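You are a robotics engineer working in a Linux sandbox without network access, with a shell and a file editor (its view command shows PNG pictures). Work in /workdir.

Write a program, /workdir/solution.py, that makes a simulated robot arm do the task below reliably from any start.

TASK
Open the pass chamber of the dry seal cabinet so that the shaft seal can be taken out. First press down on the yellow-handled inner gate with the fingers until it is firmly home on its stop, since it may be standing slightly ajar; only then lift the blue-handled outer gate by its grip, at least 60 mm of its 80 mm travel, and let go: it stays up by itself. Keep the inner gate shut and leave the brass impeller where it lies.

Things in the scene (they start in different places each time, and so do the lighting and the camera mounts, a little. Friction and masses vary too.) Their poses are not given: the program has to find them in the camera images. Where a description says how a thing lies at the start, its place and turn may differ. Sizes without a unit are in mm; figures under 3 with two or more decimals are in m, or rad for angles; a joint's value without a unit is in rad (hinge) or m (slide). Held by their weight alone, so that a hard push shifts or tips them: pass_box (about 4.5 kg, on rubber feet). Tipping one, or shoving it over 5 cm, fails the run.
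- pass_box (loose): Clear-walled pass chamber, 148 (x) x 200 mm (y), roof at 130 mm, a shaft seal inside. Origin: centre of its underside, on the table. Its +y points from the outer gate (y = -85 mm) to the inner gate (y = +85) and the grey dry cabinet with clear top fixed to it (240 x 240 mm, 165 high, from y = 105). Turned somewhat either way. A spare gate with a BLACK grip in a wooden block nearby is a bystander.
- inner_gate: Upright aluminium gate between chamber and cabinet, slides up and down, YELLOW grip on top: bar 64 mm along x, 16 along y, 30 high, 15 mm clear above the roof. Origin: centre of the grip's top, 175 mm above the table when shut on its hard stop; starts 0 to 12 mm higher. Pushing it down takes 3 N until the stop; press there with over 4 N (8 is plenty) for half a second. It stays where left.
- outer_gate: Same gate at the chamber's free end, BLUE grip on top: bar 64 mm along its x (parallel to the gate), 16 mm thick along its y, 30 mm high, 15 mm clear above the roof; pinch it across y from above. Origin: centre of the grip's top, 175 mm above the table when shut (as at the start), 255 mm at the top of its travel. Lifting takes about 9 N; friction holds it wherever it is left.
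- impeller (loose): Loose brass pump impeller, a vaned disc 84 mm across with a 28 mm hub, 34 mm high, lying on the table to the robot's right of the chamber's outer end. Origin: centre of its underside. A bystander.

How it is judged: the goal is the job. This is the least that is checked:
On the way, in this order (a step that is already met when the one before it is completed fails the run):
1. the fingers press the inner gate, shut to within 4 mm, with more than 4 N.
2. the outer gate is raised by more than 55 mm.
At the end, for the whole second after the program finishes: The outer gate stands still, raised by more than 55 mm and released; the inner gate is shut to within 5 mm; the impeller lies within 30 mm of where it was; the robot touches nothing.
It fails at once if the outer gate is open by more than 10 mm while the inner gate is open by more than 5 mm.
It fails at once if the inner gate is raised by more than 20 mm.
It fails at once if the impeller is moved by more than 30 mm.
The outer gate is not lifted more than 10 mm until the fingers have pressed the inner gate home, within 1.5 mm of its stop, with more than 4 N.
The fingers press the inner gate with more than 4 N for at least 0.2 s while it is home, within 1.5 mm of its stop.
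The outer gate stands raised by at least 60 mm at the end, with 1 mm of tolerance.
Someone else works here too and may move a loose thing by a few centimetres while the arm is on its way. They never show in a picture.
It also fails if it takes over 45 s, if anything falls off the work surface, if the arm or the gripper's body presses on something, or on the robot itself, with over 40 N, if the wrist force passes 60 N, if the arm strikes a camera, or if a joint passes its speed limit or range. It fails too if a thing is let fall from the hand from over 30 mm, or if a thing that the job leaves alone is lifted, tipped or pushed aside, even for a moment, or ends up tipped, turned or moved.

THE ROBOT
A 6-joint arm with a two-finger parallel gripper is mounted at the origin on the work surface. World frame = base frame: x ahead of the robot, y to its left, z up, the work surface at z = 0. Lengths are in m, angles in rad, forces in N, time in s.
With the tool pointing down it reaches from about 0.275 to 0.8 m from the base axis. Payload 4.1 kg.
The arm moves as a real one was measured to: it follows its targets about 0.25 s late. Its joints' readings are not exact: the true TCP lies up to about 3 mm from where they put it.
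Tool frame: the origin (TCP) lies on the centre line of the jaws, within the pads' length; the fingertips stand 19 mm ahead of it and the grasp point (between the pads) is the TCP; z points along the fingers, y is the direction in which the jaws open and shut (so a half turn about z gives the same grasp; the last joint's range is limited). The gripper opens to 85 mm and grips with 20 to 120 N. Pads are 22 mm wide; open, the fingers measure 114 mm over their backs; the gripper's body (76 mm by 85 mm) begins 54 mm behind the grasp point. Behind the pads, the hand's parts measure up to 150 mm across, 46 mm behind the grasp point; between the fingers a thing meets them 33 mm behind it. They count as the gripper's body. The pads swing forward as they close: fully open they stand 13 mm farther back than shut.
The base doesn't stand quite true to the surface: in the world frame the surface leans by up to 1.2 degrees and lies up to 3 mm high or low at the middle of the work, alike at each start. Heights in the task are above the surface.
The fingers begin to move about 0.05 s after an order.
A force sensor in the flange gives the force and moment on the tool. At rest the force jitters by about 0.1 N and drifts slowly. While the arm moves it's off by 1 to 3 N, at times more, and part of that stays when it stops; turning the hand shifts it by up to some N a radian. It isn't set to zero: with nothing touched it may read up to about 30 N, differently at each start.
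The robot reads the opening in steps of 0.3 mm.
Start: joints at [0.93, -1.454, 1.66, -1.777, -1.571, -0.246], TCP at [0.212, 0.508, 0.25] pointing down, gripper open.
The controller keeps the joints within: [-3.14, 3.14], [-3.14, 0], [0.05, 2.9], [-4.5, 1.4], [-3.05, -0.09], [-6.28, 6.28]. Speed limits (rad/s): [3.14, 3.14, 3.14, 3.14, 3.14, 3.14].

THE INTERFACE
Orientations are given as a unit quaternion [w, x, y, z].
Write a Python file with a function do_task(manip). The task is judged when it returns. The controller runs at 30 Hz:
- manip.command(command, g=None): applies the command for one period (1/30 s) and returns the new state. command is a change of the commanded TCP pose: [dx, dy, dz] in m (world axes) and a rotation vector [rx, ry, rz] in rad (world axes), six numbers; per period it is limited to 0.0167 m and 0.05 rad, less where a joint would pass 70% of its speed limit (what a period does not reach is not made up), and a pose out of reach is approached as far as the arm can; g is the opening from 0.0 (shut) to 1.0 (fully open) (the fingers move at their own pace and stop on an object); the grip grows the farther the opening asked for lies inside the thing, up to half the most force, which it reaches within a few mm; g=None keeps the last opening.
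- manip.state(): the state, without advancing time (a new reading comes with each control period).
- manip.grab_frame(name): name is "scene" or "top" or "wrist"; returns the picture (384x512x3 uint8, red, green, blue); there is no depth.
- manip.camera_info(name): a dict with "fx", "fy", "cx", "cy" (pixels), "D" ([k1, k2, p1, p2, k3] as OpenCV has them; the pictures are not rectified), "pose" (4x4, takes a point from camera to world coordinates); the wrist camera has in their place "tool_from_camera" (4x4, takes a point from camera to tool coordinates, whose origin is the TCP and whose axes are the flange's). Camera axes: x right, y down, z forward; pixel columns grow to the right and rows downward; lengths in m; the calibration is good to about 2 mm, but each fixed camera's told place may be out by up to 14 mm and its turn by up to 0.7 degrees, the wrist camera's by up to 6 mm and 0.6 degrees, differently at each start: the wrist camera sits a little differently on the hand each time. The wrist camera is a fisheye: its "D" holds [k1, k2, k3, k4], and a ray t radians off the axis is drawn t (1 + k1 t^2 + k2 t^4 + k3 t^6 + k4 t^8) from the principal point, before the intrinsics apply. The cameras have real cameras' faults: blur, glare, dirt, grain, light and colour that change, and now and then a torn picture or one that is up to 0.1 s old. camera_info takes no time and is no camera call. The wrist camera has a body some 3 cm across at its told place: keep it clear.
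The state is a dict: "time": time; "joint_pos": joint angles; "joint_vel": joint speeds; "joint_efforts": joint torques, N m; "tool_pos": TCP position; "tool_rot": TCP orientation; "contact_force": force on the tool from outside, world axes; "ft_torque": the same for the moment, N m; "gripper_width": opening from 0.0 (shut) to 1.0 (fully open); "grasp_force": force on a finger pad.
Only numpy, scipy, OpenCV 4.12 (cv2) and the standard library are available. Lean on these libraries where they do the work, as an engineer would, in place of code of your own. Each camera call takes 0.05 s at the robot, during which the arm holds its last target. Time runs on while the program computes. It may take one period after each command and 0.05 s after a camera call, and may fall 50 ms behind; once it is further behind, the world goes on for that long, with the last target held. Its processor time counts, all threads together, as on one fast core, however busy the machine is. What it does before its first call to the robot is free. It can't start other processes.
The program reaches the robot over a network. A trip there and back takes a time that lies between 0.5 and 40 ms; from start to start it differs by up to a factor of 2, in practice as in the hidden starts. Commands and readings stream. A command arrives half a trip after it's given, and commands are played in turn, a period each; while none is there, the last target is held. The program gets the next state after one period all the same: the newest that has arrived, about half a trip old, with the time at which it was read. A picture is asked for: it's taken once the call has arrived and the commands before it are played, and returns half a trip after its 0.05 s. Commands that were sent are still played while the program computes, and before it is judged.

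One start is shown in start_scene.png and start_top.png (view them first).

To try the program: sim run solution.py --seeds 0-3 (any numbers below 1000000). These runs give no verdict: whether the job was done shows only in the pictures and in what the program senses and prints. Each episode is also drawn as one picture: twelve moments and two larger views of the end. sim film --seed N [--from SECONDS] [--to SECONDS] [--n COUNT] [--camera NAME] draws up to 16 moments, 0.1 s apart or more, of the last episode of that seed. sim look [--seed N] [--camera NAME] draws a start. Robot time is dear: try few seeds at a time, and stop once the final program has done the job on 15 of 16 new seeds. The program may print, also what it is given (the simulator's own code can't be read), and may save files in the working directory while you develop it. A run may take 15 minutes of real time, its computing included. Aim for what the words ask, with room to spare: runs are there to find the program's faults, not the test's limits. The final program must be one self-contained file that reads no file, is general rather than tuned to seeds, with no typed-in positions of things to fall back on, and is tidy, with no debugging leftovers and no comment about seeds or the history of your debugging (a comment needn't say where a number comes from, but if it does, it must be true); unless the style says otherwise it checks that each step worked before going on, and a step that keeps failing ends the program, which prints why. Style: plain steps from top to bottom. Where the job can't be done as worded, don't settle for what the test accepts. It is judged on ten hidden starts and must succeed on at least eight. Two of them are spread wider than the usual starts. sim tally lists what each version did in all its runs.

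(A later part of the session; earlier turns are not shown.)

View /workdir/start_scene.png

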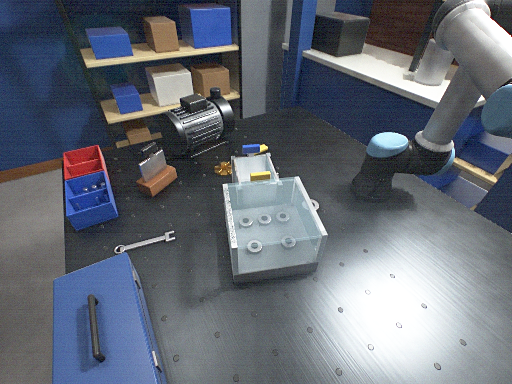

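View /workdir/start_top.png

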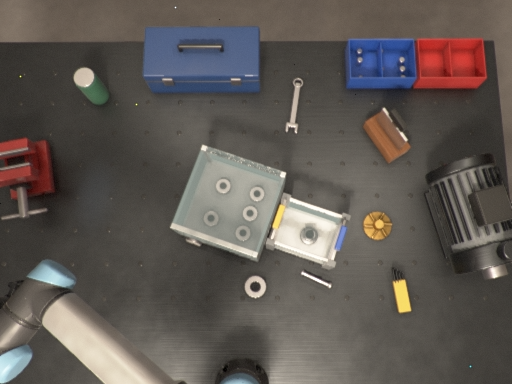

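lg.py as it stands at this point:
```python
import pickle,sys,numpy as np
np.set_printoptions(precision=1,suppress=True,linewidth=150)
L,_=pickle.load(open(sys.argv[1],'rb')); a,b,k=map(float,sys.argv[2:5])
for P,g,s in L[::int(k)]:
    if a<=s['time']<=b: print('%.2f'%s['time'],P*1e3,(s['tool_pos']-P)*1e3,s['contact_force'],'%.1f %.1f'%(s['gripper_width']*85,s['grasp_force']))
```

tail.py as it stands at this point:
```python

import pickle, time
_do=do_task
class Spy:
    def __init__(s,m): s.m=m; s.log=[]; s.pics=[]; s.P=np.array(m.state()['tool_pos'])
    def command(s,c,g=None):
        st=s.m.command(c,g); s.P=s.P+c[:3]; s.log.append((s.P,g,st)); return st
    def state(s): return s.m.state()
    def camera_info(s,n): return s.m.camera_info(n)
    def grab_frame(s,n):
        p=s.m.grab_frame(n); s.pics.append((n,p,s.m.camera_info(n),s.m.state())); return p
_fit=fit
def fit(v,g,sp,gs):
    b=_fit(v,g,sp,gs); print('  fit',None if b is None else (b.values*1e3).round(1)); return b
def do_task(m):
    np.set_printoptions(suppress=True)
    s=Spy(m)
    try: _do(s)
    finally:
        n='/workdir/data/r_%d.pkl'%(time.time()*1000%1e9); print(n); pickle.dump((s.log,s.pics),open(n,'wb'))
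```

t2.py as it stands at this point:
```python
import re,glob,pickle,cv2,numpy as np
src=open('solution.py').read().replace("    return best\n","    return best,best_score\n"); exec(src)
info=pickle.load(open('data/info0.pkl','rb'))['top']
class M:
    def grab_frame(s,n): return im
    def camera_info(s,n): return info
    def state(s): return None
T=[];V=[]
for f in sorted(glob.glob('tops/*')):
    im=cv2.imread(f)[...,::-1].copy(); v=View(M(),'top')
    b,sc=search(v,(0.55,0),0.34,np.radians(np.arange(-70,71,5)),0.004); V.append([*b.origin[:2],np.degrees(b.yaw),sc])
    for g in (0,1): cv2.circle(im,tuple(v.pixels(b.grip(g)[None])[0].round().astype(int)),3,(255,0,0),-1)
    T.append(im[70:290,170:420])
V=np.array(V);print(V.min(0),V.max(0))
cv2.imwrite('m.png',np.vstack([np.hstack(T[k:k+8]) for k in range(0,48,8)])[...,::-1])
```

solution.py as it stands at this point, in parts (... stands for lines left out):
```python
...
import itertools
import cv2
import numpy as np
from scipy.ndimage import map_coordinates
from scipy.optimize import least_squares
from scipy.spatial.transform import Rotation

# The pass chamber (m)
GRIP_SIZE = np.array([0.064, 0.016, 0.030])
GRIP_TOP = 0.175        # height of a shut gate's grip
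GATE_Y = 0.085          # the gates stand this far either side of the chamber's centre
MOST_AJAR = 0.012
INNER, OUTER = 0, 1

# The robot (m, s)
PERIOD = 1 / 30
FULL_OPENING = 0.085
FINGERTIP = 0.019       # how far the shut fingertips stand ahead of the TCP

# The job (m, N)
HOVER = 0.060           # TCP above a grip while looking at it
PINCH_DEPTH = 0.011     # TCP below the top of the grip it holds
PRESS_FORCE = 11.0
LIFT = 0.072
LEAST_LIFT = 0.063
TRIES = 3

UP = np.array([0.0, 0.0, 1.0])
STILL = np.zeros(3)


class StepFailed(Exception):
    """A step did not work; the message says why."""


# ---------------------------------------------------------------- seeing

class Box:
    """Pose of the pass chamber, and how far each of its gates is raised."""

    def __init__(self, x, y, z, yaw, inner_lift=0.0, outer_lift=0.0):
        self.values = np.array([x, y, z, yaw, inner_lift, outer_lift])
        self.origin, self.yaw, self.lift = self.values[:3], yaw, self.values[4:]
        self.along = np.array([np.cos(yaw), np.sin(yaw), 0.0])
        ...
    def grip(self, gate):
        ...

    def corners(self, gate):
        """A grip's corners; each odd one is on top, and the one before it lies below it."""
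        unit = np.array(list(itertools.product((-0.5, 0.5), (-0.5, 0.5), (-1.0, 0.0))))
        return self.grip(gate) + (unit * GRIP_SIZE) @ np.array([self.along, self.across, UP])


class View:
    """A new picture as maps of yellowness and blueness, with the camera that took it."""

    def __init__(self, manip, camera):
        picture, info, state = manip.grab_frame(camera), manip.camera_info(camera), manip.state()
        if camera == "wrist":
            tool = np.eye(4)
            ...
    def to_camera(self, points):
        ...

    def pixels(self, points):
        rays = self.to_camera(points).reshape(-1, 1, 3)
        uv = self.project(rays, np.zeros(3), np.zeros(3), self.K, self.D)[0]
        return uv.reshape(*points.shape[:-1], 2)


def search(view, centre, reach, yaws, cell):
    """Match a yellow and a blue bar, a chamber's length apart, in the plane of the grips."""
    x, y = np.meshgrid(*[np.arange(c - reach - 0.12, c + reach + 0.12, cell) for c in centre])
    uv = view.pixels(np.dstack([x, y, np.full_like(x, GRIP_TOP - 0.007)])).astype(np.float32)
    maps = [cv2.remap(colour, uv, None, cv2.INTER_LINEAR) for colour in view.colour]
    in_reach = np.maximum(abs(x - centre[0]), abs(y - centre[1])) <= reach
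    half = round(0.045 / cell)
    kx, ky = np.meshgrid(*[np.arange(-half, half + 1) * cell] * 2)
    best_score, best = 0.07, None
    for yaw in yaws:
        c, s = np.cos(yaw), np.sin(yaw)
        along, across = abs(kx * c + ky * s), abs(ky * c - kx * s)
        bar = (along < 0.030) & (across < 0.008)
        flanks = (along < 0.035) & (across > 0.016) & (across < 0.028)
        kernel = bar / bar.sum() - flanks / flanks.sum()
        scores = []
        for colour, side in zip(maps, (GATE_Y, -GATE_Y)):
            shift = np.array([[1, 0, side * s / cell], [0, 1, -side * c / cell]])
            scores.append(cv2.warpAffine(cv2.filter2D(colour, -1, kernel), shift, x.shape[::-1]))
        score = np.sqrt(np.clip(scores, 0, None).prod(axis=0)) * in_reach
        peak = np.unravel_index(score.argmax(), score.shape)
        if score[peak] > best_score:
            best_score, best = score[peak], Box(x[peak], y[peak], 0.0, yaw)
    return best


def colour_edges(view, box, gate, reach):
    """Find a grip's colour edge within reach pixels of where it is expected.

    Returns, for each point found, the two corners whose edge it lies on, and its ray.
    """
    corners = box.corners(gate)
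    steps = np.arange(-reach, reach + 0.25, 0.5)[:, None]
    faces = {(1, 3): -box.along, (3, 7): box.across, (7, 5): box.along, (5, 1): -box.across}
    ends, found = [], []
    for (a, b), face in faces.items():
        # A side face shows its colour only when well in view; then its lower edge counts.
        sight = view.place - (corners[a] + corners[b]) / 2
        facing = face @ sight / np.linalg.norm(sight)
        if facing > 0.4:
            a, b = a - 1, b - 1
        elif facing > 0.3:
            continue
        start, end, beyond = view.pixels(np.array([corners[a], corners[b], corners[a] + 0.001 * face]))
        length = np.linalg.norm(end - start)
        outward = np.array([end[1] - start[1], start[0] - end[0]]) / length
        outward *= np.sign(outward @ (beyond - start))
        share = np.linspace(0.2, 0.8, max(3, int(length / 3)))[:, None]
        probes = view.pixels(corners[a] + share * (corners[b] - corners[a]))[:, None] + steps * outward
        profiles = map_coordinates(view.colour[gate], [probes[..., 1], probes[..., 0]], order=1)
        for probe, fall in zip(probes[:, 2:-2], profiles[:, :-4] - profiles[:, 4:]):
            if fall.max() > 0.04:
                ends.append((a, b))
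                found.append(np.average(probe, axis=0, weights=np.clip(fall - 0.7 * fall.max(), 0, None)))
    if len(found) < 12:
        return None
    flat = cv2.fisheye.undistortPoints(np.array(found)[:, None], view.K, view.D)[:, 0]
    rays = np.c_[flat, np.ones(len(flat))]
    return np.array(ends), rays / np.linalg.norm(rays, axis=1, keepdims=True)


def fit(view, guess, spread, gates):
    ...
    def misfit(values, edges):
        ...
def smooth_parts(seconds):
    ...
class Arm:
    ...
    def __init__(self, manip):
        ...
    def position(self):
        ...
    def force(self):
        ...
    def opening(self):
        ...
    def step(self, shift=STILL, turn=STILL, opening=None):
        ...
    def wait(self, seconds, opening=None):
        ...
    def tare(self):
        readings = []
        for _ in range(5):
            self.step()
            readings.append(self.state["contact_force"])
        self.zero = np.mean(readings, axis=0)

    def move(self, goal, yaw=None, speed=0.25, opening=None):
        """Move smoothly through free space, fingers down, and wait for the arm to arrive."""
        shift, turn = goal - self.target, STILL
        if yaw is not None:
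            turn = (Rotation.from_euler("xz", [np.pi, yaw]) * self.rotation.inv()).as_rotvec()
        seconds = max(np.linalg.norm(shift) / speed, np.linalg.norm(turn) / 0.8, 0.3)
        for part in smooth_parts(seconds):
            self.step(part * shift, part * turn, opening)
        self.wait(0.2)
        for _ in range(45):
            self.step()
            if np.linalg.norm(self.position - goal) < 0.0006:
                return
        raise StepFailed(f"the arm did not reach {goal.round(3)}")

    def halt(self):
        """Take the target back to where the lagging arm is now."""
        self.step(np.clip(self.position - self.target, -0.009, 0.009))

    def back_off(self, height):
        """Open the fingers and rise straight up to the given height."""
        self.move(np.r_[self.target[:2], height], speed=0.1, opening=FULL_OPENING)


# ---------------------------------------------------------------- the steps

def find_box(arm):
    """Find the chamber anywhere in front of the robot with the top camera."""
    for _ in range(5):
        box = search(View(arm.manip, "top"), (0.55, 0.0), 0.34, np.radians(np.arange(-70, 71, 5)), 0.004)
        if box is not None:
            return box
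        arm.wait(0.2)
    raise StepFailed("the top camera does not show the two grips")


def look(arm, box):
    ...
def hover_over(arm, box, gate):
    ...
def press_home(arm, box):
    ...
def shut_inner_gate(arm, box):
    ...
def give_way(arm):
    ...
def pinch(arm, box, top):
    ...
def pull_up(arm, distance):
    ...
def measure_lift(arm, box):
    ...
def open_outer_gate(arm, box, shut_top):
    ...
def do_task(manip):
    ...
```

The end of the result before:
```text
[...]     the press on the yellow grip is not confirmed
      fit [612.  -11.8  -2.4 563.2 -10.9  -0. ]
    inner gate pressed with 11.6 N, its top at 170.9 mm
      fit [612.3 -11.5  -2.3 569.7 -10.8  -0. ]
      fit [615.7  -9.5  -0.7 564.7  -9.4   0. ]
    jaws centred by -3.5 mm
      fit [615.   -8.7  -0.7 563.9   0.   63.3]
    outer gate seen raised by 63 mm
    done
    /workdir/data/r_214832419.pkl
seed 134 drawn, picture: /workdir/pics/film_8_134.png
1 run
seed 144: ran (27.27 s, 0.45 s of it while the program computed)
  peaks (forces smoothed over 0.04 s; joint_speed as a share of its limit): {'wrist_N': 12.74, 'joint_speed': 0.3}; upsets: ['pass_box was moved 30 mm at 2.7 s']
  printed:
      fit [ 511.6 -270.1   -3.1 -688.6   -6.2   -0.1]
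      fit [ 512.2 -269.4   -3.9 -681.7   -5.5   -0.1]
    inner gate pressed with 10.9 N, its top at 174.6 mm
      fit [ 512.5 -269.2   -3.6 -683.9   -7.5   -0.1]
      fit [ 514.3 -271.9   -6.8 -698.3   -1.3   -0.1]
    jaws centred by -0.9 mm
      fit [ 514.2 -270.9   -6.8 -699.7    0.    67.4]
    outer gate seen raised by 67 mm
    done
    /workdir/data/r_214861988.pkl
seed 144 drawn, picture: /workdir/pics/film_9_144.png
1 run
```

```bash
cd /workdir; cat > t3.py <<'E'
import sys,pickle,cv2,numpy as np
exec(open('solution.py').read())
np.set_printoptions(precision=1,suppress=True,linewidth=150)
class M:
    def __init__(s,p): s.p=p
    def grab_frame(s,n): return s.p[1]
    def camera_info(s,n): return s.p[2]
    def state(s): return s.p[3]
class A: pass
T=[]
for f in sys.argv[1:]:
    L,pics=pickle.load(open(f,'rb')); a=A(); a.manip=M(pics[0]); b=find_box(a); print(f,b.values*1e3)
    for p in pics[1:]:
        if p[3]['tool_pos'][2]>.28: continue
        a.manip=M(p); s=look(a,b); print('%.1f'%p[3]['time'],None if s is None else (s.values*1e3,s.grip(0)*1e3,s.grip(1)*1e3))
        v=View(a.manip,'wrist'); big=cv2.resize(p[1],None,fx=3,fy=3,interpolation=cv2.INTER_CUBIC)
        if s is not None: b=s
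        for g in (0,1):
            q=(v.pixels(b.corners(g))+.5)*3
            for r in q: cv2.circle(big,tuple(r.astype(int)),2,(255,0,0),-1)
            T.append(cv2.getRectSubPix(big,(160,250),tuple(q.mean(0))))
T+=[T[0]*0]*(-len(T)%12)
cv2.imwrite('m.png',np.vstack([np.hstack(T[k:k+12]) for k in range(0,len(T),12)])[...,::-1])
E
python3 t3.py data/r_214832419.pkl data/r_214759959.pkl data/r_214861988.pkl data/r_214547919.pkl;  python3 lg.py data/r_214832419.pkl 4.5 9 4
```

View /workdir/m.png

View /workdir/pics/film_8_134.png

```text
data/r_214832419.pkl [634.  -16.    0.  610.9   0.    0. ]
3.1 (array([640. ,   1.1, -19.8, 558.5,   9.9,  -0.2]), array([595. ,  73.1, 165.1]), array([685., -71., 155.]))
4.1 None
5.1 (array([640.7,   0.3, -19.7, 559.5,   9.7,  -0.2]), array([595.6,  72.3, 164.9]), array([685.8, -71.7, 155.1]))
11.5 (array([606.8, -14. , -22.2, 582.7,   0.1,  -0.1]), array([560.1,  57. , 152.8]), array([653.6, -84.9, 152.6]))
12.6 None
13.6 (array([612.6, -12.7, -19.3, 558.2,   6.5,  -0.2]), array([567.5,  59.4, 162.2]), array([657.6, -84.8, 155.5]))
14.4 None
15.4 (array([612.1, -11.6,  -2.3, 560.9, -10.3,  -0. ]), array([566.9,  60.4, 162.4]), array([657.3, -83.6, 172.7]))
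16.4 None
17.4 (array([612. , -11.8,  -2.4, 563.2, -10.9,  -0. ]), array([566.6,  60.1, 161.7]), array([657.4, -83.6, 172.6]))
26.1 None
27.0 (array([612.3, -11.5,  -2.3, 569.7, -10.8,  -0. ]), array([566.4,  60.1, 162. ]), array([658.1, -83.1, 172.7]))
28.5 (array([615.7,  -9.5,  -0.7, 564.7,  -9.4,   0. ]), array([570.2,  62.3, 164.9]), array([661.2, -81.3, 174.4]))
data/r_214759959.pkl [690.  64.   0.   0.   0.   0.]
3.2 (array([ 703.3,   93.5,   -7.9, -102.3,    1.2,   -0.1]), array([712. , 178. , 168.3]), array([694.6,   8.9, 166.9]))
4.2 (array([ 704.6,   95.4,   -6.7, -110.5,    3.2,   -0.2]), array([714. , 179.9, 171.5]), array([695.2,  11. , 168.1]))
12.4 (array([ 705.5,   95.5,   -6.5, -119.7,    3. ,   -0.2]), array([715.6, 179.9, 171.5]), array([695.3,  11.1, 168.3]))
13.8 (array([707.4,  94.5,  -1. , -77.6, -10.1,   0. ]), array([714. , 179.3, 163.8]), array([700.8,   9.8, 174. ]))
14.6 (array([708. ,  94.7,  -0.1, -69.3, -11.2,   0.1]), array([713.8, 179.5, 163.7]), array([702.1,   9.9, 174.9]))
data/r_214861988.pkl [ 474.  -240.     0.  -698.1    0.     0. ]
3.8 (array([ 511.6, -270.1,   -3.1, -688.6,   -6.2,   -0.1]), array([ 565.6, -204.5,  165.7]), array([ 457.6, -335.8,  171.9]))
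4.8 (array([ 512.2, -269.4,   -3.9, -681.7,   -5.5,   -0.1]), array([ 565.7, -203.4,  165.6]), array([ 458.6, -335.4,  171.1]))
12.3 (array([ 512.5, -269.2,   -3.6, -683.9,   -7.5,   -0.1]), array([ 566.2, -203.4,  163.9]), array([ 458.8, -335.1,  171.3]))
13.8 (array([ 514.3, -271.9,   -6.8, -698.3,   -1.3,   -0.1]), array([ 568.9, -206.8,  166.9]), array([ 459.7, -337. ,  168.1]))
data/r_214547919.pkl [634.  -36.    0.  174.5   0.    0. ]
3.2 (array([625.2, -36.7,  -1.7, 196.1,   7.6,  -0.1]), array([608.7,  46.7, 180.8]), array([ 641.8, -120. ,  173.1]))
4.0 (array([624.8, -37.2,  -2.5, 199.4,   6.3,  -0.2]), array([607.9,  46.1, 178.8]), array([ 641.6, -120.5,  172.4]))
13.1 (array([625.7, -36.6,  -2.1, 195. ,  -0.5,  -0.1]), array([609.2,  46.8, 172.4]), array([ 642.2, -120. ,  172.9]))
14.5 (array([626.2, -38.1,  -1.7, 206.1, -18.2,  -0. ]), array([608.8,  45.1, 155.1]), array([ 643.6, -121.3,  173.3]))
4.62 [544.1  41.4 235. ] [13.6  7.9  0.4] [-17.4 -15.1  -1.2] 85.0 0.0
4.76 [544.1  41.4 235. ] [5.1 2.9 0.3] [-17.2 -14.   -0.6] 85.0 0.0
4.89 [544.1  41.4 235. ] [1.9 1.  0.2] [-16.8 -13.7  -0.7] 85.0 0.0
5.03 [544.1  41.4 235. ] [0.6 0.4 0.1] [-16.6 -13.7  -0.7] 85.0 0.0
5.31 [544.1  41.4 235. ] [0.1 0.  0. ] [-16.2 -13.3  -0.7] 81.5 0.0
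5.44 [544.1  41.4 235. ] [0. 0. 0.] [-16.4 -13.4  -0.6] 63.7 0.0
5.58 [544.4  41.6 234.7] [-0.4 -0.2  0.3] [-16.4 -13.3  -0.7] 43.6 0.0
5.71 [547.3  43.3 232.4] [-3.1 -1.8  2.5] [-16.8 -13.6  -0.7] 22.9 0.0
5.84 [552.8  46.6 228.1] [-7.2 -4.4  5.8] [-16.9 -14.   -1. ] 2.2 0.0
5.97 [560.2  51.1 222.2] [-11.2  -6.8   8.9] [-17.  -14.   -0.4] 0.0 0.0
6.11 [568.7  56.2 215.5] [-14.2  -8.7  11.4] [-16.9 -13.6  -0.5] 0.0 0.0
6.24 [577.4  61.4 208.7] [-15.7  -9.6  12.6] [-17.8 -13.6  -0.5] 0.0 0.0
6.38 [585.1  66.1 202.5] [-15.4  -9.4  12.4] [-16.5 -12.9  -0.9] 0.0 0.0
6.51 [591.2  69.7 197.8] [-13.4  -8.2  10.7] [-17.5 -13.8  -0.9] 0.0 0.0
6.64 [594.7  71.8 194.9] [-9.8 -6.   7.9] [-16.8 -14.1  -0.3] 0.0 0.0
6.78 [595.6  72.3 194.3] [-5.3 -3.2  4.2] [-16.6 -13.4  -0. ] 0.0 0.0
6.91 [595.6  72.3 194.3] [-2.1 -1.3  1.6] [-17.  -13.5   0.1] 0.0 0.0
7.04 [595.6  72.3 194.3] [-0.8 -0.5  0.6] [-17.3 -13.6  -1. ] 0.0 0.0
7.17 [595.6  72.3 194.3] [-0.3 -0.2  0.2] [-17.6 -13.9  -0.9] 0.0 0.0
7.31 [595.6  72.3 194.3] [-0.1 -0.1  0.1] [-17.4 -13.6  -0.6] 0.0 0.0
7.44 [595.6  72.3 193.5] [-0.  -0.   0.8] [-17.3 -13.6  -0.9] 0.0 0.0
7.58 [595.6  72.3 192.7] [-0.  -0.   1.3] [-17.4 -13.5  -0.9] 0.0 0.0
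7.71 [595.6  72.3 191.9] [ 0.  -0.   1.5] [-18.7 -13.4   1.7] -0.0 1.3
7.84 [595.6  72.3 191.1] [ 0.  -0.   1.7] [-18.9 -13.4   1.4] -0.0 1.3
7.97 [595.6  72.3 190.3] [ 0.  -0.   1.7] [-18.3 -13.9   2. ] -0.0 1.3
8.11 [595.6  72.3 189.5] [ 0.  -0.   1.7] [-18.5 -13.8   2. ] -0.0 1.3
8.24 [595.6  72.3 188.7] [ 0.  -0.   1.7] [-18.7 -14.1   1.7] -0.0 1.3
8.38 [595.6  72.3 187.9] [ 0.  -0.   1.8] [-20.2 -14.1   6. ] -0.0 3.3
8.51 [595.6  72.3 188.6] [ 0.1 -0.   0.8] [-23.8 -14.1  12.9] -0.0 6.9
8.64 [595.6  72.3 188.7] [ 0.1 -0.   0.8] [-23.2 -14.2  12. ] -0.0 6.3
8.78 [595.6  72.3 188.7] [ 0.1 -0.   0.8] [-22.9 -14.2  11.3] -0.0 5.9
8.91 [595.6  72.3 188.7] [ 0.1 -0.   0.8] [-22.6 -14.4  10.7] -0.0 5.7
```

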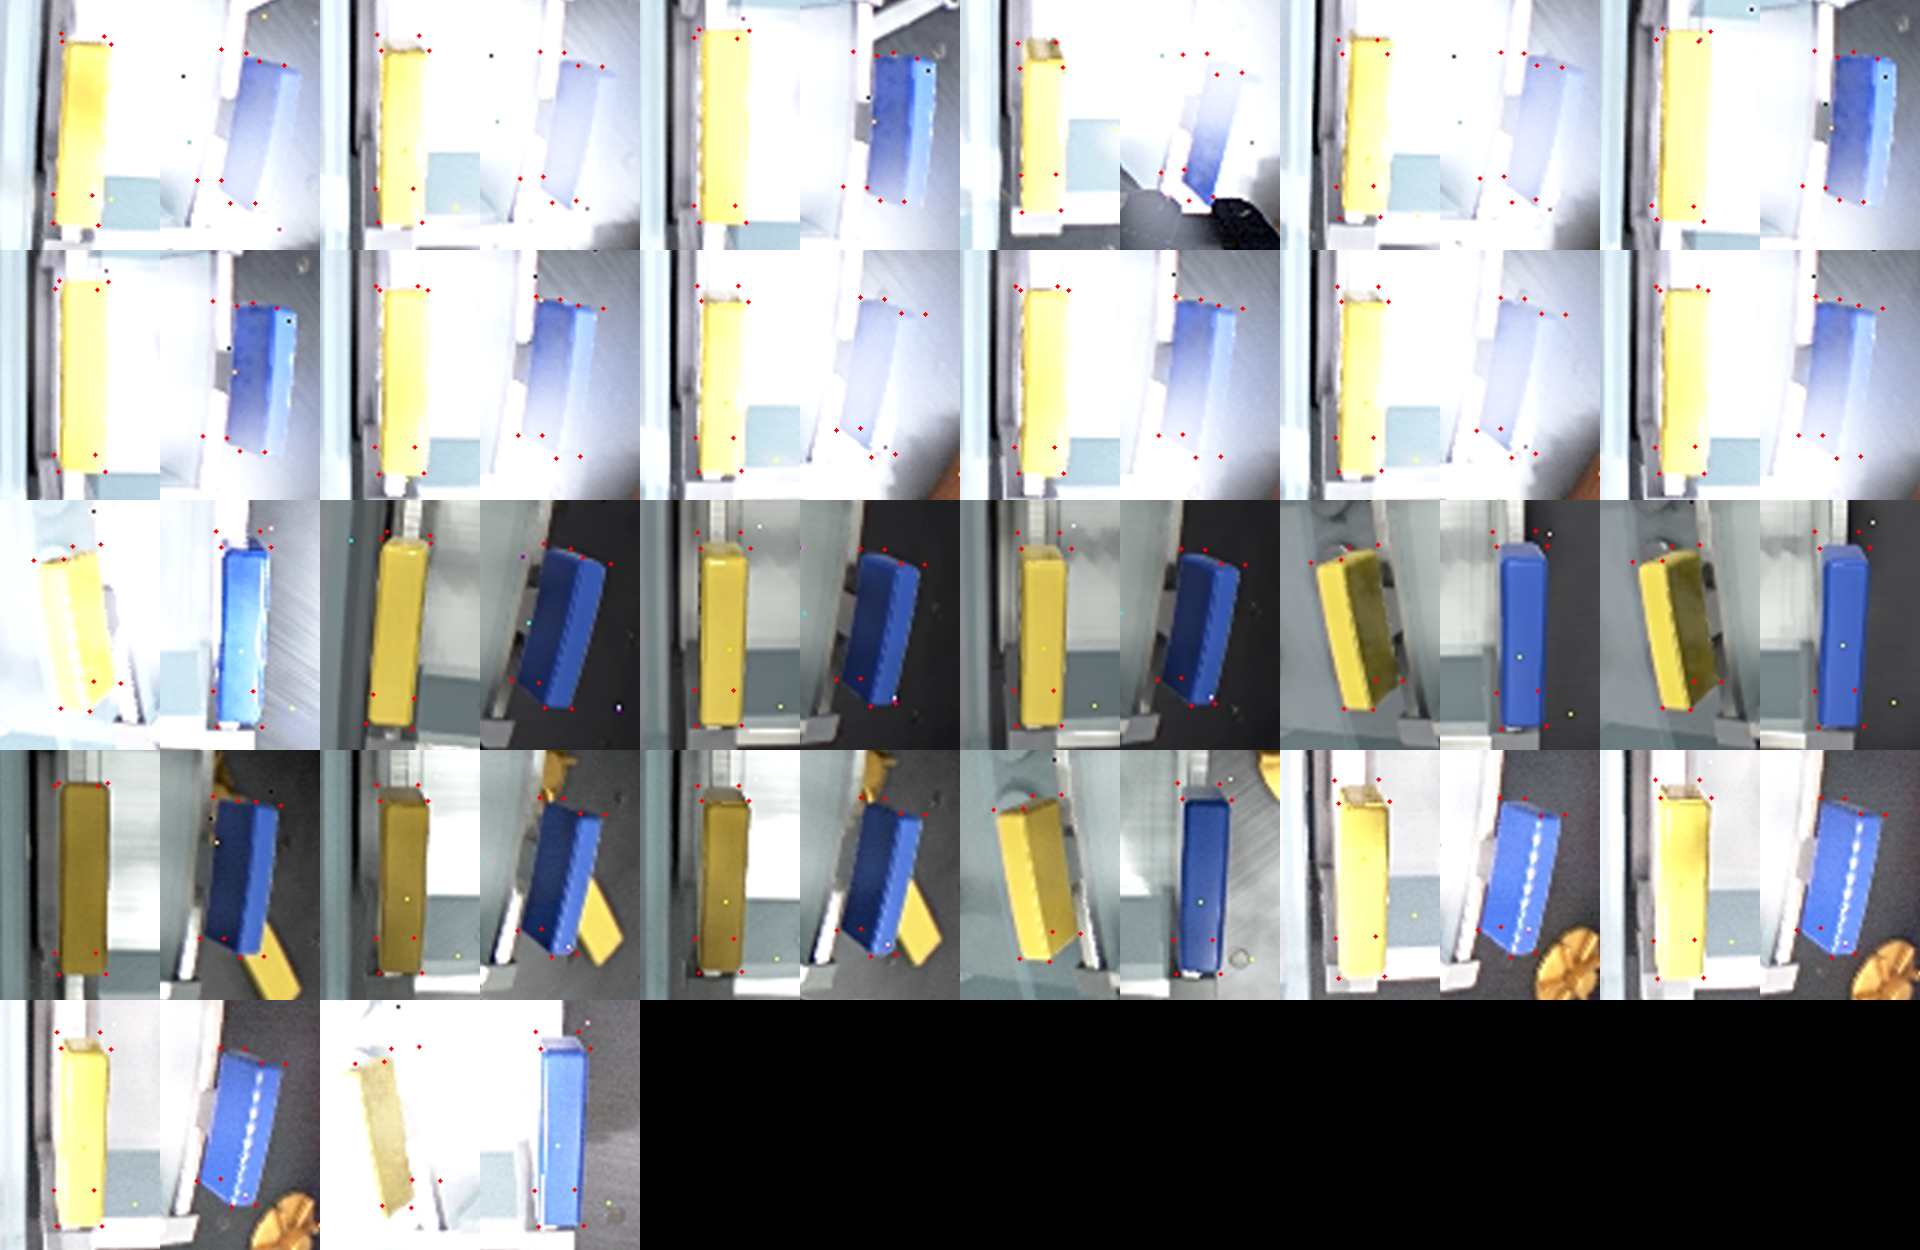

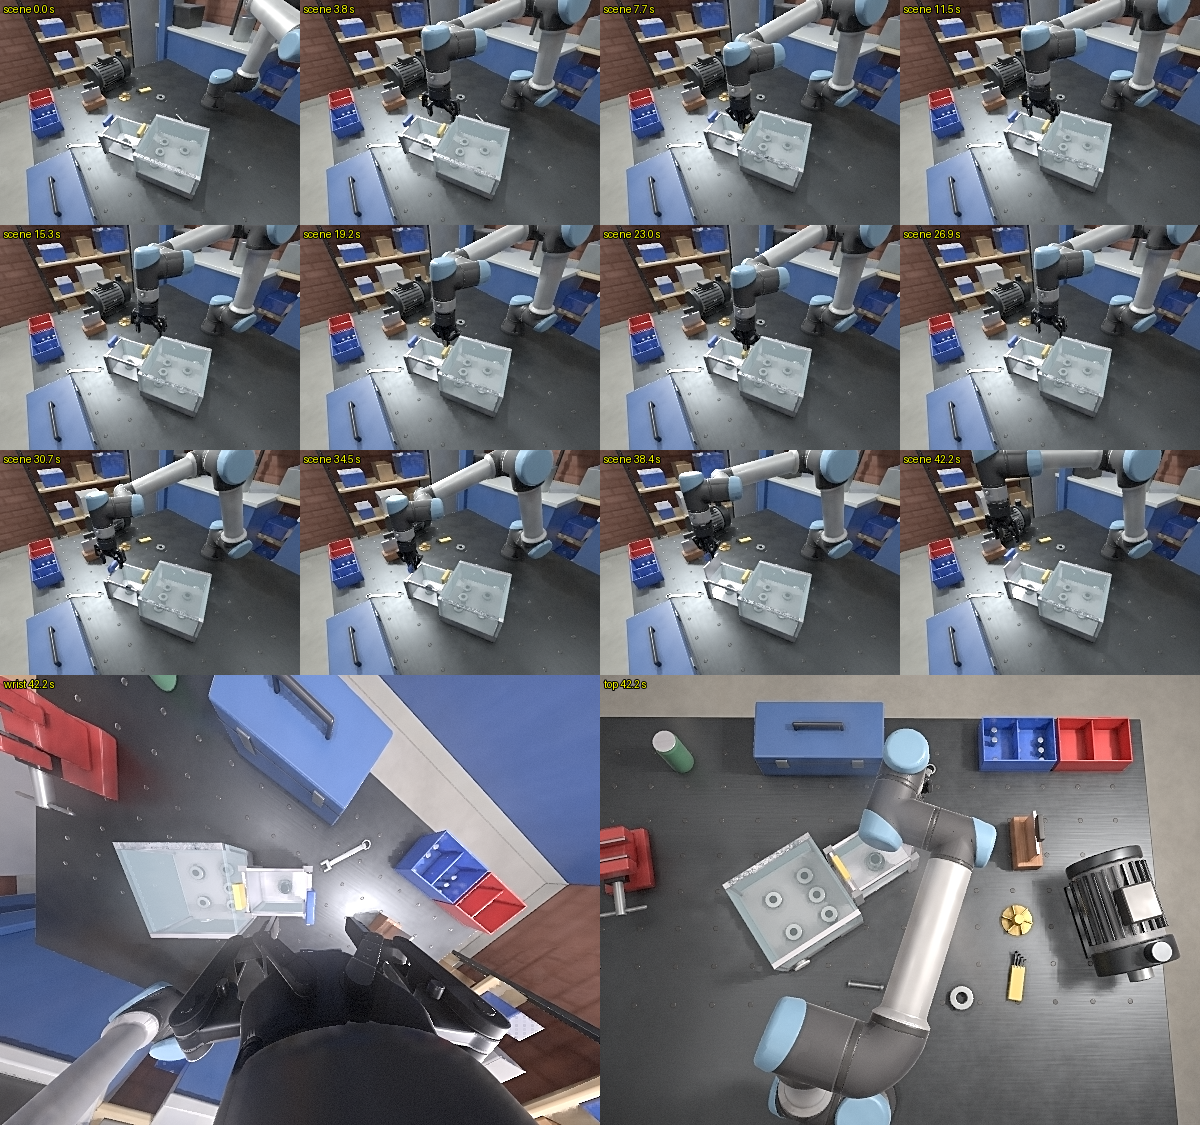

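```bash
cd /workdir; python3 - <<'E'
s=open('solution.py').read()
def rep(a,b):
    global s
    assert s.count(a)==1,a
    s=s.replace(a,b)
def sect(a,b,new):
    global s
    i=s.index(a); j=s.index(b,i) if b else len(s)
    s=s[:i]+new+s[j:]
rep('''GATE_Y = 0.085          # the gates stand this far either side of the chamber's centre
MOST_AJAR = 0.012
INNER, OUTER = 0, 1
''','''INNER, OUTER = 0, 1
TO_OTHER_GATE = {INNER: -0.170, OUTER: 0.170}   # along the chamber's y
''')
rep("HOVER = 0.060           # TCP above a grip while looking at it","HOVER = 0.042           # TCP above a grip while looking at it")
rep("LEAST_LIFT = 0.063","LEAST_LIFT = 0.060")
sect("class Box:","class View:",'''class Grip:
    """A gate's grip: the centre of its top, and its turn about the vertical."""

    def __init__(self, gate, x, y, z, yaw):
        self.gate, self.top, self.yaw = gate, np.array([x, y, z]), yaw
        self.along = np.array([np.cos(yaw), np.sin(yaw), 0.0])
        self.across = np.cross(UP, self.along)

    def at_height(self, z):
        return np.r_[self.top[:2], z]

    def other(self):
        """The other gate's grip, when that gate is shut."""
        top = self.at_height(GRIP_TOP) + TO_OTHER_GATE[self.gate] * self.across
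        return Grip(OUTER if self.gate == INNER else INNER, *top, self.yaw)

    def corners(self):
        """The eight corners; each odd one is on top, and the one before it lies below it."""
        unit = np.array(list(itertools.product((-0.5, 0.5), (-0.5, 0.5), (-1.0, 0.0))))
        return self.top + (unit * GRIP_SIZE) @ np.array([self.along, self.across, UP])


''')
sect("def search(","def colour_edges",'''def search(view, gate, centre, reach, yaws, cell):
    """Find a gate's grip roughly: a bar of its colour, with the other's a chamber's length away."""
    span = reach + 0.2
    x, y = np.meshgrid(*[np.arange(c - span, c + span, cell) for c in centre])
    uv = view.pixels(np.dstack([x, y, np.full_like(x, GRIP_TOP - 0.007)])).astype(np.float32)
    maps = [cv2.remap(colour, uv, None, cv2.INTER_LINEAR) for colour in view.colour]
    own_map, other_map = maps if gate == INNER else maps[::-1]
    in_reach = np.maximum(abs(x - centre[0]), abs(y - centre[1])) <= reach
    half = round(0.045 / cell)
    kx, ky = np.meshgrid(*[np.arange(-half, half + 1) * cell] * 2)
    gap = TO_OTHER_GATE[gate] / cell
    best_score, best = 0.05, None
    for yaw in yaws:
        c, s = np.cos(yaw), np.sin(yaw)
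        along, across = abs(kx * c + ky * s), abs(ky * c - kx * s)
        bar = (along < 0.030) & (across < 0.008)
        flanks = (along < 0.035) & (across > 0.016) & (across < 0.028)
        kernel = bar / bar.sum() - flanks / flanks.sum()
        own, other = (cv2.filter2D(m, -1, kernel).clip(0) for m in (own_map, other_map))
        other = cv2.warpAffine(other, np.array([[1, 0, gap * s], [0, 1, -gap * c]]), x.shape[::-1])
        score = np.cbrt(own * own * other) * in_reach
        peak = np.unravel_index(score.argmax(), score.shape)
        if score[peak] > best_score:
            best_score, best = score[peak], Grip(gate, x[peak], y[peak], GRIP_TOP, yaw)
    return best


''')
rep("def colour_edges(view, box, gate, reach):","def colour_edges(view, grip, reach):")
rep("    corners = box.corners(gate)\n    steps","    corners = grip.corners()\n    steps")
rep("{(1, 3): -box.along, (3, 7): box.across, (7, 5): box.along, (5, 1): -box.across}","{(1, 3): -grip.along, (3, 7): grip.across, (7, 5): grip.along, (5, 1): -grip.across}")
rep("view.colour[gate], [probes","view.colour[grip.gate], [probes")
rep("len(found) < 12","len(found) < 24")
sect("def fit(","# ------",'''def fit(view, guess, leeway):
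    """Fit a grip to its edges in a wrist picture, within the leeway in x, y, z and yaw."""
    def misfit(values, ends, rays):
        corners = view.to_camera(Grip(guess.gate, *values).corners())
        normals = np.cross(corners[ends[:, 0]], corners[ends[:, 1]])
        return view.K[0, 0] * np.sum(normals * rays, axis=1) / np.linalg.norm(normals, axis=1)

    values = np.r_[guess.top, guess.yaw]
    bounds = values - leeway, values + leeway
    for reach in (9, 5, 3.5):
        edges = colour_edges(view, Grip(guess.gate, *values), reach)
        if edges is None:
            return None
        result = least_squares(misfit, values, args=edges, bounds=bounds, loss="soft_l1",
                               x_scale="jac", ftol=1e-4, max_nfev=30)
        values = result.x
    return Grip(guess.gate, *values) if np.mean(abs(result.fun) < 1.5) > 0.75 else None


''')
sect("    def back_off(self","# ------",'''    def open_fingers(self):
        for _ in range(30):
            if self.opening > FULL_OPENING - 0.005:
                return
            self.step(opening=FULL_OPENING)
        raise StepFailed("the fingers do not open")

    def rise_to(self, height):
        self.move(np.r_[self.target[:2], height], speed=0.1)


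''')
rep("speed=0.25, opening=None):","speed=0.25):")
rep("part * turn, opening)","part * turn)")
sect("def find_box(",None,'''def find_inner_grip(arm):
    """Find the yellow grip anywhere in front of the robot with the top camera."""
    yaws = np.radians(np.arange(-70, 71, 5))
    for _ in range(5):
        grip = search(View(arm.manip, "top"), INNER, (0.55, 0.05), 0.36, yaws, 0.004)
        if grip is not None:
            return grip
        arm.wait(0.2)
    raise StepFailed("the top camera does not show the two grips")


def look(arm, grip):
    """Locate a shut or nearly shut gate's grip near where it was last seen."""
    view = View(arm.manip, "wrist")
    rough = search(view, grip.gate, grip.top[:2], 0.09, grip.yaw + np.radians(np.arange(-24, 25, 3)), 0.003)
    return None if rough is None else fit(view, rough, np.array([0.015, 0.015, 0.012, 0.1]))


def hover_over(arm, grip):
    """Go above a grip and look again until the picture confirms where it is."""
    sidestep = 0.0
    for attempt in range(7):
        arm.move(grip.at_height(GRIP_TOP + HOVER) - sidestep * grip.along, grip.yaw)
        seen = look(arm, grip)
        if seen is None:
            sidestep = 0.03 * (attempt % 3 + 1)     # another viewpoint escapes glare
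        elif np.linalg.norm((seen.top - grip.top)[:2]) < 0.005:
            return seen
        else:
            grip = seen
    raise StepFailed("the wrist camera gives no steady view of the grip")


def press_home(arm, grip):
    """Press the inner gate's grip with the shut fingertips until it stands on its stop.

    Returns the height of the grip's top, as felt.
    """
    arm.step(opening=0.0)
    arm.move(grip.at_height(GRIP_TOP + HOVER), grip.yaw)
    arm.tare()

    firm = 0.7 * PRESS_FORCE
    while arm.force[2] < firm:
        if arm.position[2] - FINGERTIP < GRIP_TOP - 0.012:
            raise StepFailed("the fingers met no stop under the yellow grip")
        arm.step(-0.007 * PERIOD * UP)
    arm.step(0.6 * (arm.position - arm.target)[2] * UP)

    tops = []
    for _ in range(120):
        arm.step(np.clip(0.0002 * (arm.force[2] - PRESS_FORCE), -0.003, 0.003) * PERIOD * UP)
        tops = tops + [arm.position[2] - FINGERTIP] if arm.force[2] > firm else []
        if len(tops) >= 24 and np.ptp(tops[-24:]) < 0.0004:
            break
    else:
        raise StepFailed("the inner gate did not come to rest under a firm press")
    if tops[-1] > GRIP_TOP + 0.009:
        raise StepFailed("the inner gate stuck above its stop")
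    print(f"pressed with {arm.force[2]:.1f} N at a height of {1000 * tops[-1]:.1f} mm")
    return tops[-1]


def shut_inner_gate(arm, grip):
    """Press the inner gate home; returns its grip and the felt height of the grip's top."""
    grip = hover_over(arm, grip)
    for _ in range(TRIES):
        try:
            shut_top = press_home(arm, grip)
        except StepFailed as reason:
            print(reason)
            shut_top = None
        pressed = arm.position
        arm.rise_to(GRIP_TOP + HOVER)
        arm.open_fingers()
        grip = hover_over(arm, grip)
        miss = grip.top - pressed
        if abs(miss @ grip.across) > 0.007 or abs(miss @ grip.along) > 0.022:
            print("the yellow grip is not where the fingers pressed")
        elif shut_top is not None:
            return grip, shut_top
    raise StepFailed("the inner gate could not be pressed home")


def give_way(arm):
    """The level step that eases a sideways force on the hand."""
    return np.clip(0.0001 * arm.force * (1, 1, 0), -0.004, 0.004) * PERIOD


def pinch(arm, grip, top):
    """Straddle the blue grip, centre the jaws on it by touch, and close them."""
    thickness = GRIP_SIZE[1]
    arm.move(grip.at_height(top + 0.018), grip.yaw, speed=0.08)
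    arm.tare()
    while arm.target[2] > top - PINCH_DEPTH:
        arm.step(-0.02 * PERIOD * UP)
        if np.linalg.norm(arm.force) > 7:
            arm.halt()
            raise StepFailed("the fingers met something on the way down")
    arm.wait(0.3)
    arm.tare()

    opening = FULL_OPENING
    while opening > thickness and abs(arm.force @ grip.across) < 2.5:
        opening -= (0.04 if opening > thickness + 0.016 else 0.012) * PERIOD
        arm.step(opening=opening)
    offset = np.sign(arm.force @ grip.across) * max(arm.opening - thickness, 0.0) / 2
    if abs(offset) > 0.012:
        raise StepFailed("the blue grip is not between the fingers where it was seen")
    arm.move(arm.target + offset * grip.across)

    for opening in np.arange(arm.opening, thickness - 0.008, -0.015 * PERIOD):
        arm.step(give_way(arm), opening=opening)
    if abs(arm.opening - thickness) > 0.004 or arm.state["grasp_force"] < 15:
        raise StepFailed(f"no hold on the blue grip: jaws at {1000 * arm.opening:.0f} mm")
    print(f"blue grip held after centring by {1000 * offset:+.1f} mm")


def pull_up(arm, distance):
    """Raise the held gate, following its guides."""
    for part in smooth_parts(distance / 0.03):
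        arm.step(part * distance * UP + give_way(arm))
        if np.linalg.norm(arm.force) > 22:
            arm.halt()
            raise StepFailed("the outer gate resists too much")
    for _ in range(15):
        arm.step(give_way(arm))


def measure_lift(arm, shut):
    """See how far the blue grip stands above where it was seen shut."""
    for attempt in range(4):
        arm.move(shut.at_height(GRIP_TOP + LIFT + HOVER) - 0.02 * attempt * shut.along)
        view = View(arm.manip, "wrist")
        for lift in np.linspace(LIFT, 0.0, 7):
            guess = Grip(OUTER, *(shut.top + lift * UP), shut.yaw)
            seen = fit(view, guess, np.array([0.001, 0.004, 0.012, 0.04]))
            if seen is not None:
                return seen.top[2] - shut.top[2]
    raise StepFailed("the wrist camera does not show how far the outer gate is raised")


def open_outer_gate(arm, grip, shut_top):
    """Lift the outer gate, let go, and see that it stays up."""
    lift = 0.0
    for _ in range(TRIES):
        if lift < 0.005:
            grip = hover_over(arm, grip)
        try:
            pinch(arm, grip, shut_top + lift)
        except StepFailed as reason:
            print(reason)
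            arm.open_fingers()
            arm.rise_to(GRIP_TOP + lift + HOVER)
            continue
        try:
            pull_up(arm, LIFT - lift)
        except StepFailed as reason:
            print(reason)
        arm.open_fingers()
        arm.rise_to(GRIP_TOP + LIFT + HOVER)
        lift = measure_lift(arm, grip)
        print(f"outer gate seen raised by {1000 * lift:.0f} mm")
        if lift >= LEAST_LIFT:
            return
    raise StepFailed("the outer gate could not be raised far enough")


def do_task(manip):
    arm = Arm(manip)
    try:
        yellow = find_inner_grip(arm)
        yellow, shut_top = shut_inner_gate(arm, yellow)
        open_outer_gate(arm, yellow.other(), shut_top)
        print("done")
    except StepFailed as reason:
        print(f"stopped: {reason}")
''')
open('solution.py','w').write(s)
E
python3 - <<'E'
s=open('/workdir/tail.py').read()
s=s.replace("def fit(v,g,sp,gs):","def fit(v,g,sp):").replace("_fit(v,g,sp,gs)","_fit(v,g,sp)").replace("(b.values*1e3)","(np.r_[b.top,b.yaw]*1e3)")
open('/workdir/tail.py','w').write(s)
s=open('/workdir/t2.py').read()
s=s.replace("search(v,(0.55,0),0.34","search(v,0,(0.55,0.05),0.36").replace("b.origin","b.top").replace("for g in (0,1)","for g in (b,b.other())").replace("b.grip(g)","g.top")
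open('/workdir/t2.py','w').write(s)
E
python3 t2.py
cat > t3.py <<'E'
import sys,pickle,cv2,numpy as np,time
exec(open('solution.py').read())
np.set_printoptions(precision=1,suppress=True,linewidth=150)
class M:
    def __init__(s,p): s.p=p
    def grab_frame(s,n): return s.p[1]
    def camera_info(s,n): return s.p[2]
    def state(s): return s.p[3]
class A:
    def move(s,*a): pass
T=[]
for f in sys.argv[1:]:
    L,pics=pickle.load(open(f,'rb')); a=A(); a.manip=M(pics[0]); b=find_inner_grip(a); print(f,b.top*1e3,b.yaw)
    for p in pics[1:]:
        a.manip=M(p); tp=p[3]['tool_pos']; t=time.process_time()
        if tp[2]>.28:
            l=measure_lift(a,b); print('lift',l*1e3); b=Grip(1,*(b.top+l*UP),b.yaw)
        else:
            if abs((tp-b.top)@b.across)>.1: b=b.other()
            s=look(a,b); print('%.1f'%p[3]['time'],b.gate,None if s is None else (s.top*1e3,round(np.degrees(s.yaw),1)),round(time.process_time()-t,2))
            if s is not None: b=s
        v=View(a.manip,'wrist'); big=cv2.resize(p[1],None,fx=3,fy=3,interpolation=cv2.INTER_CUBIC)
        q=(v.pixels(b.corners())+.5)*3
        for r in q[1::2]: cv2.circle(big,tuple(r.astype(int)),2,(255,0,0),-1)
        T.append(cv2.getRectSubPix(big,(160,280),tuple(q.mean(0))))
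T+=[T[0]*0]*(-len(T)%12)
cv2.imwrite('m.png',np.vstack([np.hstack(T[k:k+12]) for k in range(0,len(T),12)])[...,::-1])
E
python3 t3.py data/r_*
```

View /workdir/m.png

```text
[  0.43        -0.178      -40.           0.18853141] [ 0.71        0.238      35.          0.35503542]
data/r_214547919.pkl [622.  50. 175.] 0.17453292519943295
3.2 0 (array([608.8,  46.8, 181.2]), np.float64(9.8)) 0.1
4.0 0 (array([608.1,  46.2, 179.2]), np.float64(11.8)) 0.09
13.1 0 (array([609.4,  46.7, 172.1]), np.float64(12.6)) 0.09
14.5 1 (array([ 643.6, -121.3,  173.1]), np.float64(10.8)) 0.09
lift 71.04330735999808
data/r_214759959.pkl [694. 150. 175.] 0.0
3.2 0 (array([712.1, 178. , 168.7]), np.float64(-5.2)) 0.09
4.2 0 (array([715.8, 180. , 175. ]), np.float64(-4.3)) 0.09
12.4 0 (array([717. , 180. , 174.5]), np.float64(-5.4)) 0.09
13.8 1 (array([701.6,   9.8, 175.4]), np.float64(-6.2)) 0.08
14.6 1 (array([703.2,  10. , 177. ]), np.float64(-6.2)) 0.08
lift 72.03203533995215
data/r_214787670.pkl [526. 106. 175.] 0.0
2.8 0 (array([538.3,  95. , 176.3]), np.float64(0.3)) 0.08
3.8 0 (array([538.4,  94.6, 175.3]), np.float64(1.2)) 0.08
12.1 0 (array([538.3,  94.6, 169.8]), np.float64(0.9)) 0.08
13.5 1 (array([545. , -76.3, 172. ]), np.float64(-1.2)) 0.09
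lift 68.16065790302237
data/r_214832419.pkl [586.  54. 175.] 0.6108652381980153
3.1 0 (array([595.2,  73.3, 166.6]), np.float64(32.6)) 0.08
4.1 0 None 0.08
5.1 0 (array([595.6,  72.4, 165.4]), np.float64(31.4)) 0.08
11.5 0 (array([565.9,  61.3, 163. ]), np.float64(34.1)) 0.09
12.6 0 None 0.09
13.6 0 (array([567.5,  59.5, 163. ]), np.float64(31.8)) 0.09
14.4 0 (array([567.4,  59.6, 163. ]), np.float64(32.1)) 0.09
15.4 0 (array([566.9,  60.4, 163. ]), np.float64(31.8)) 0.09
16.4 0 None 0.08
17.4 0 (array([566.7,  60.3, 163. ]), np.float64(33.1)) 0.09
26.1 0 (array([566.4,  61.2, 163. ]), np.float64(33.9)) 0.09
27.0 0 (array([566.5,  60.3, 163. ]), np.float64(34.2)) 0.09
28.5 1 (array([661.3, -81.2, 174.2]), np.float64(31.0)) 0.09
lift 68.03111873372627
data/r_214861988.pkl [ 530. -174.  175.] -0.6981317007977318
3.8 0 (array([ 565.5, -204.4,  165.1]), np.float64(-40.5)) 0.09
4.8 0 (array([ 565.6, -203.4,  164.9]), np.float64(-38.2)) 0.09
12.3 0 (array([ 565.9, -203.2,  163. ]), np.float64(-39.2)) 0.09
13.8 1 (array([ 458.9, -336.7,  165.6]), np.float64(-40.5)) 0.09
lift 69.44672315174543
```

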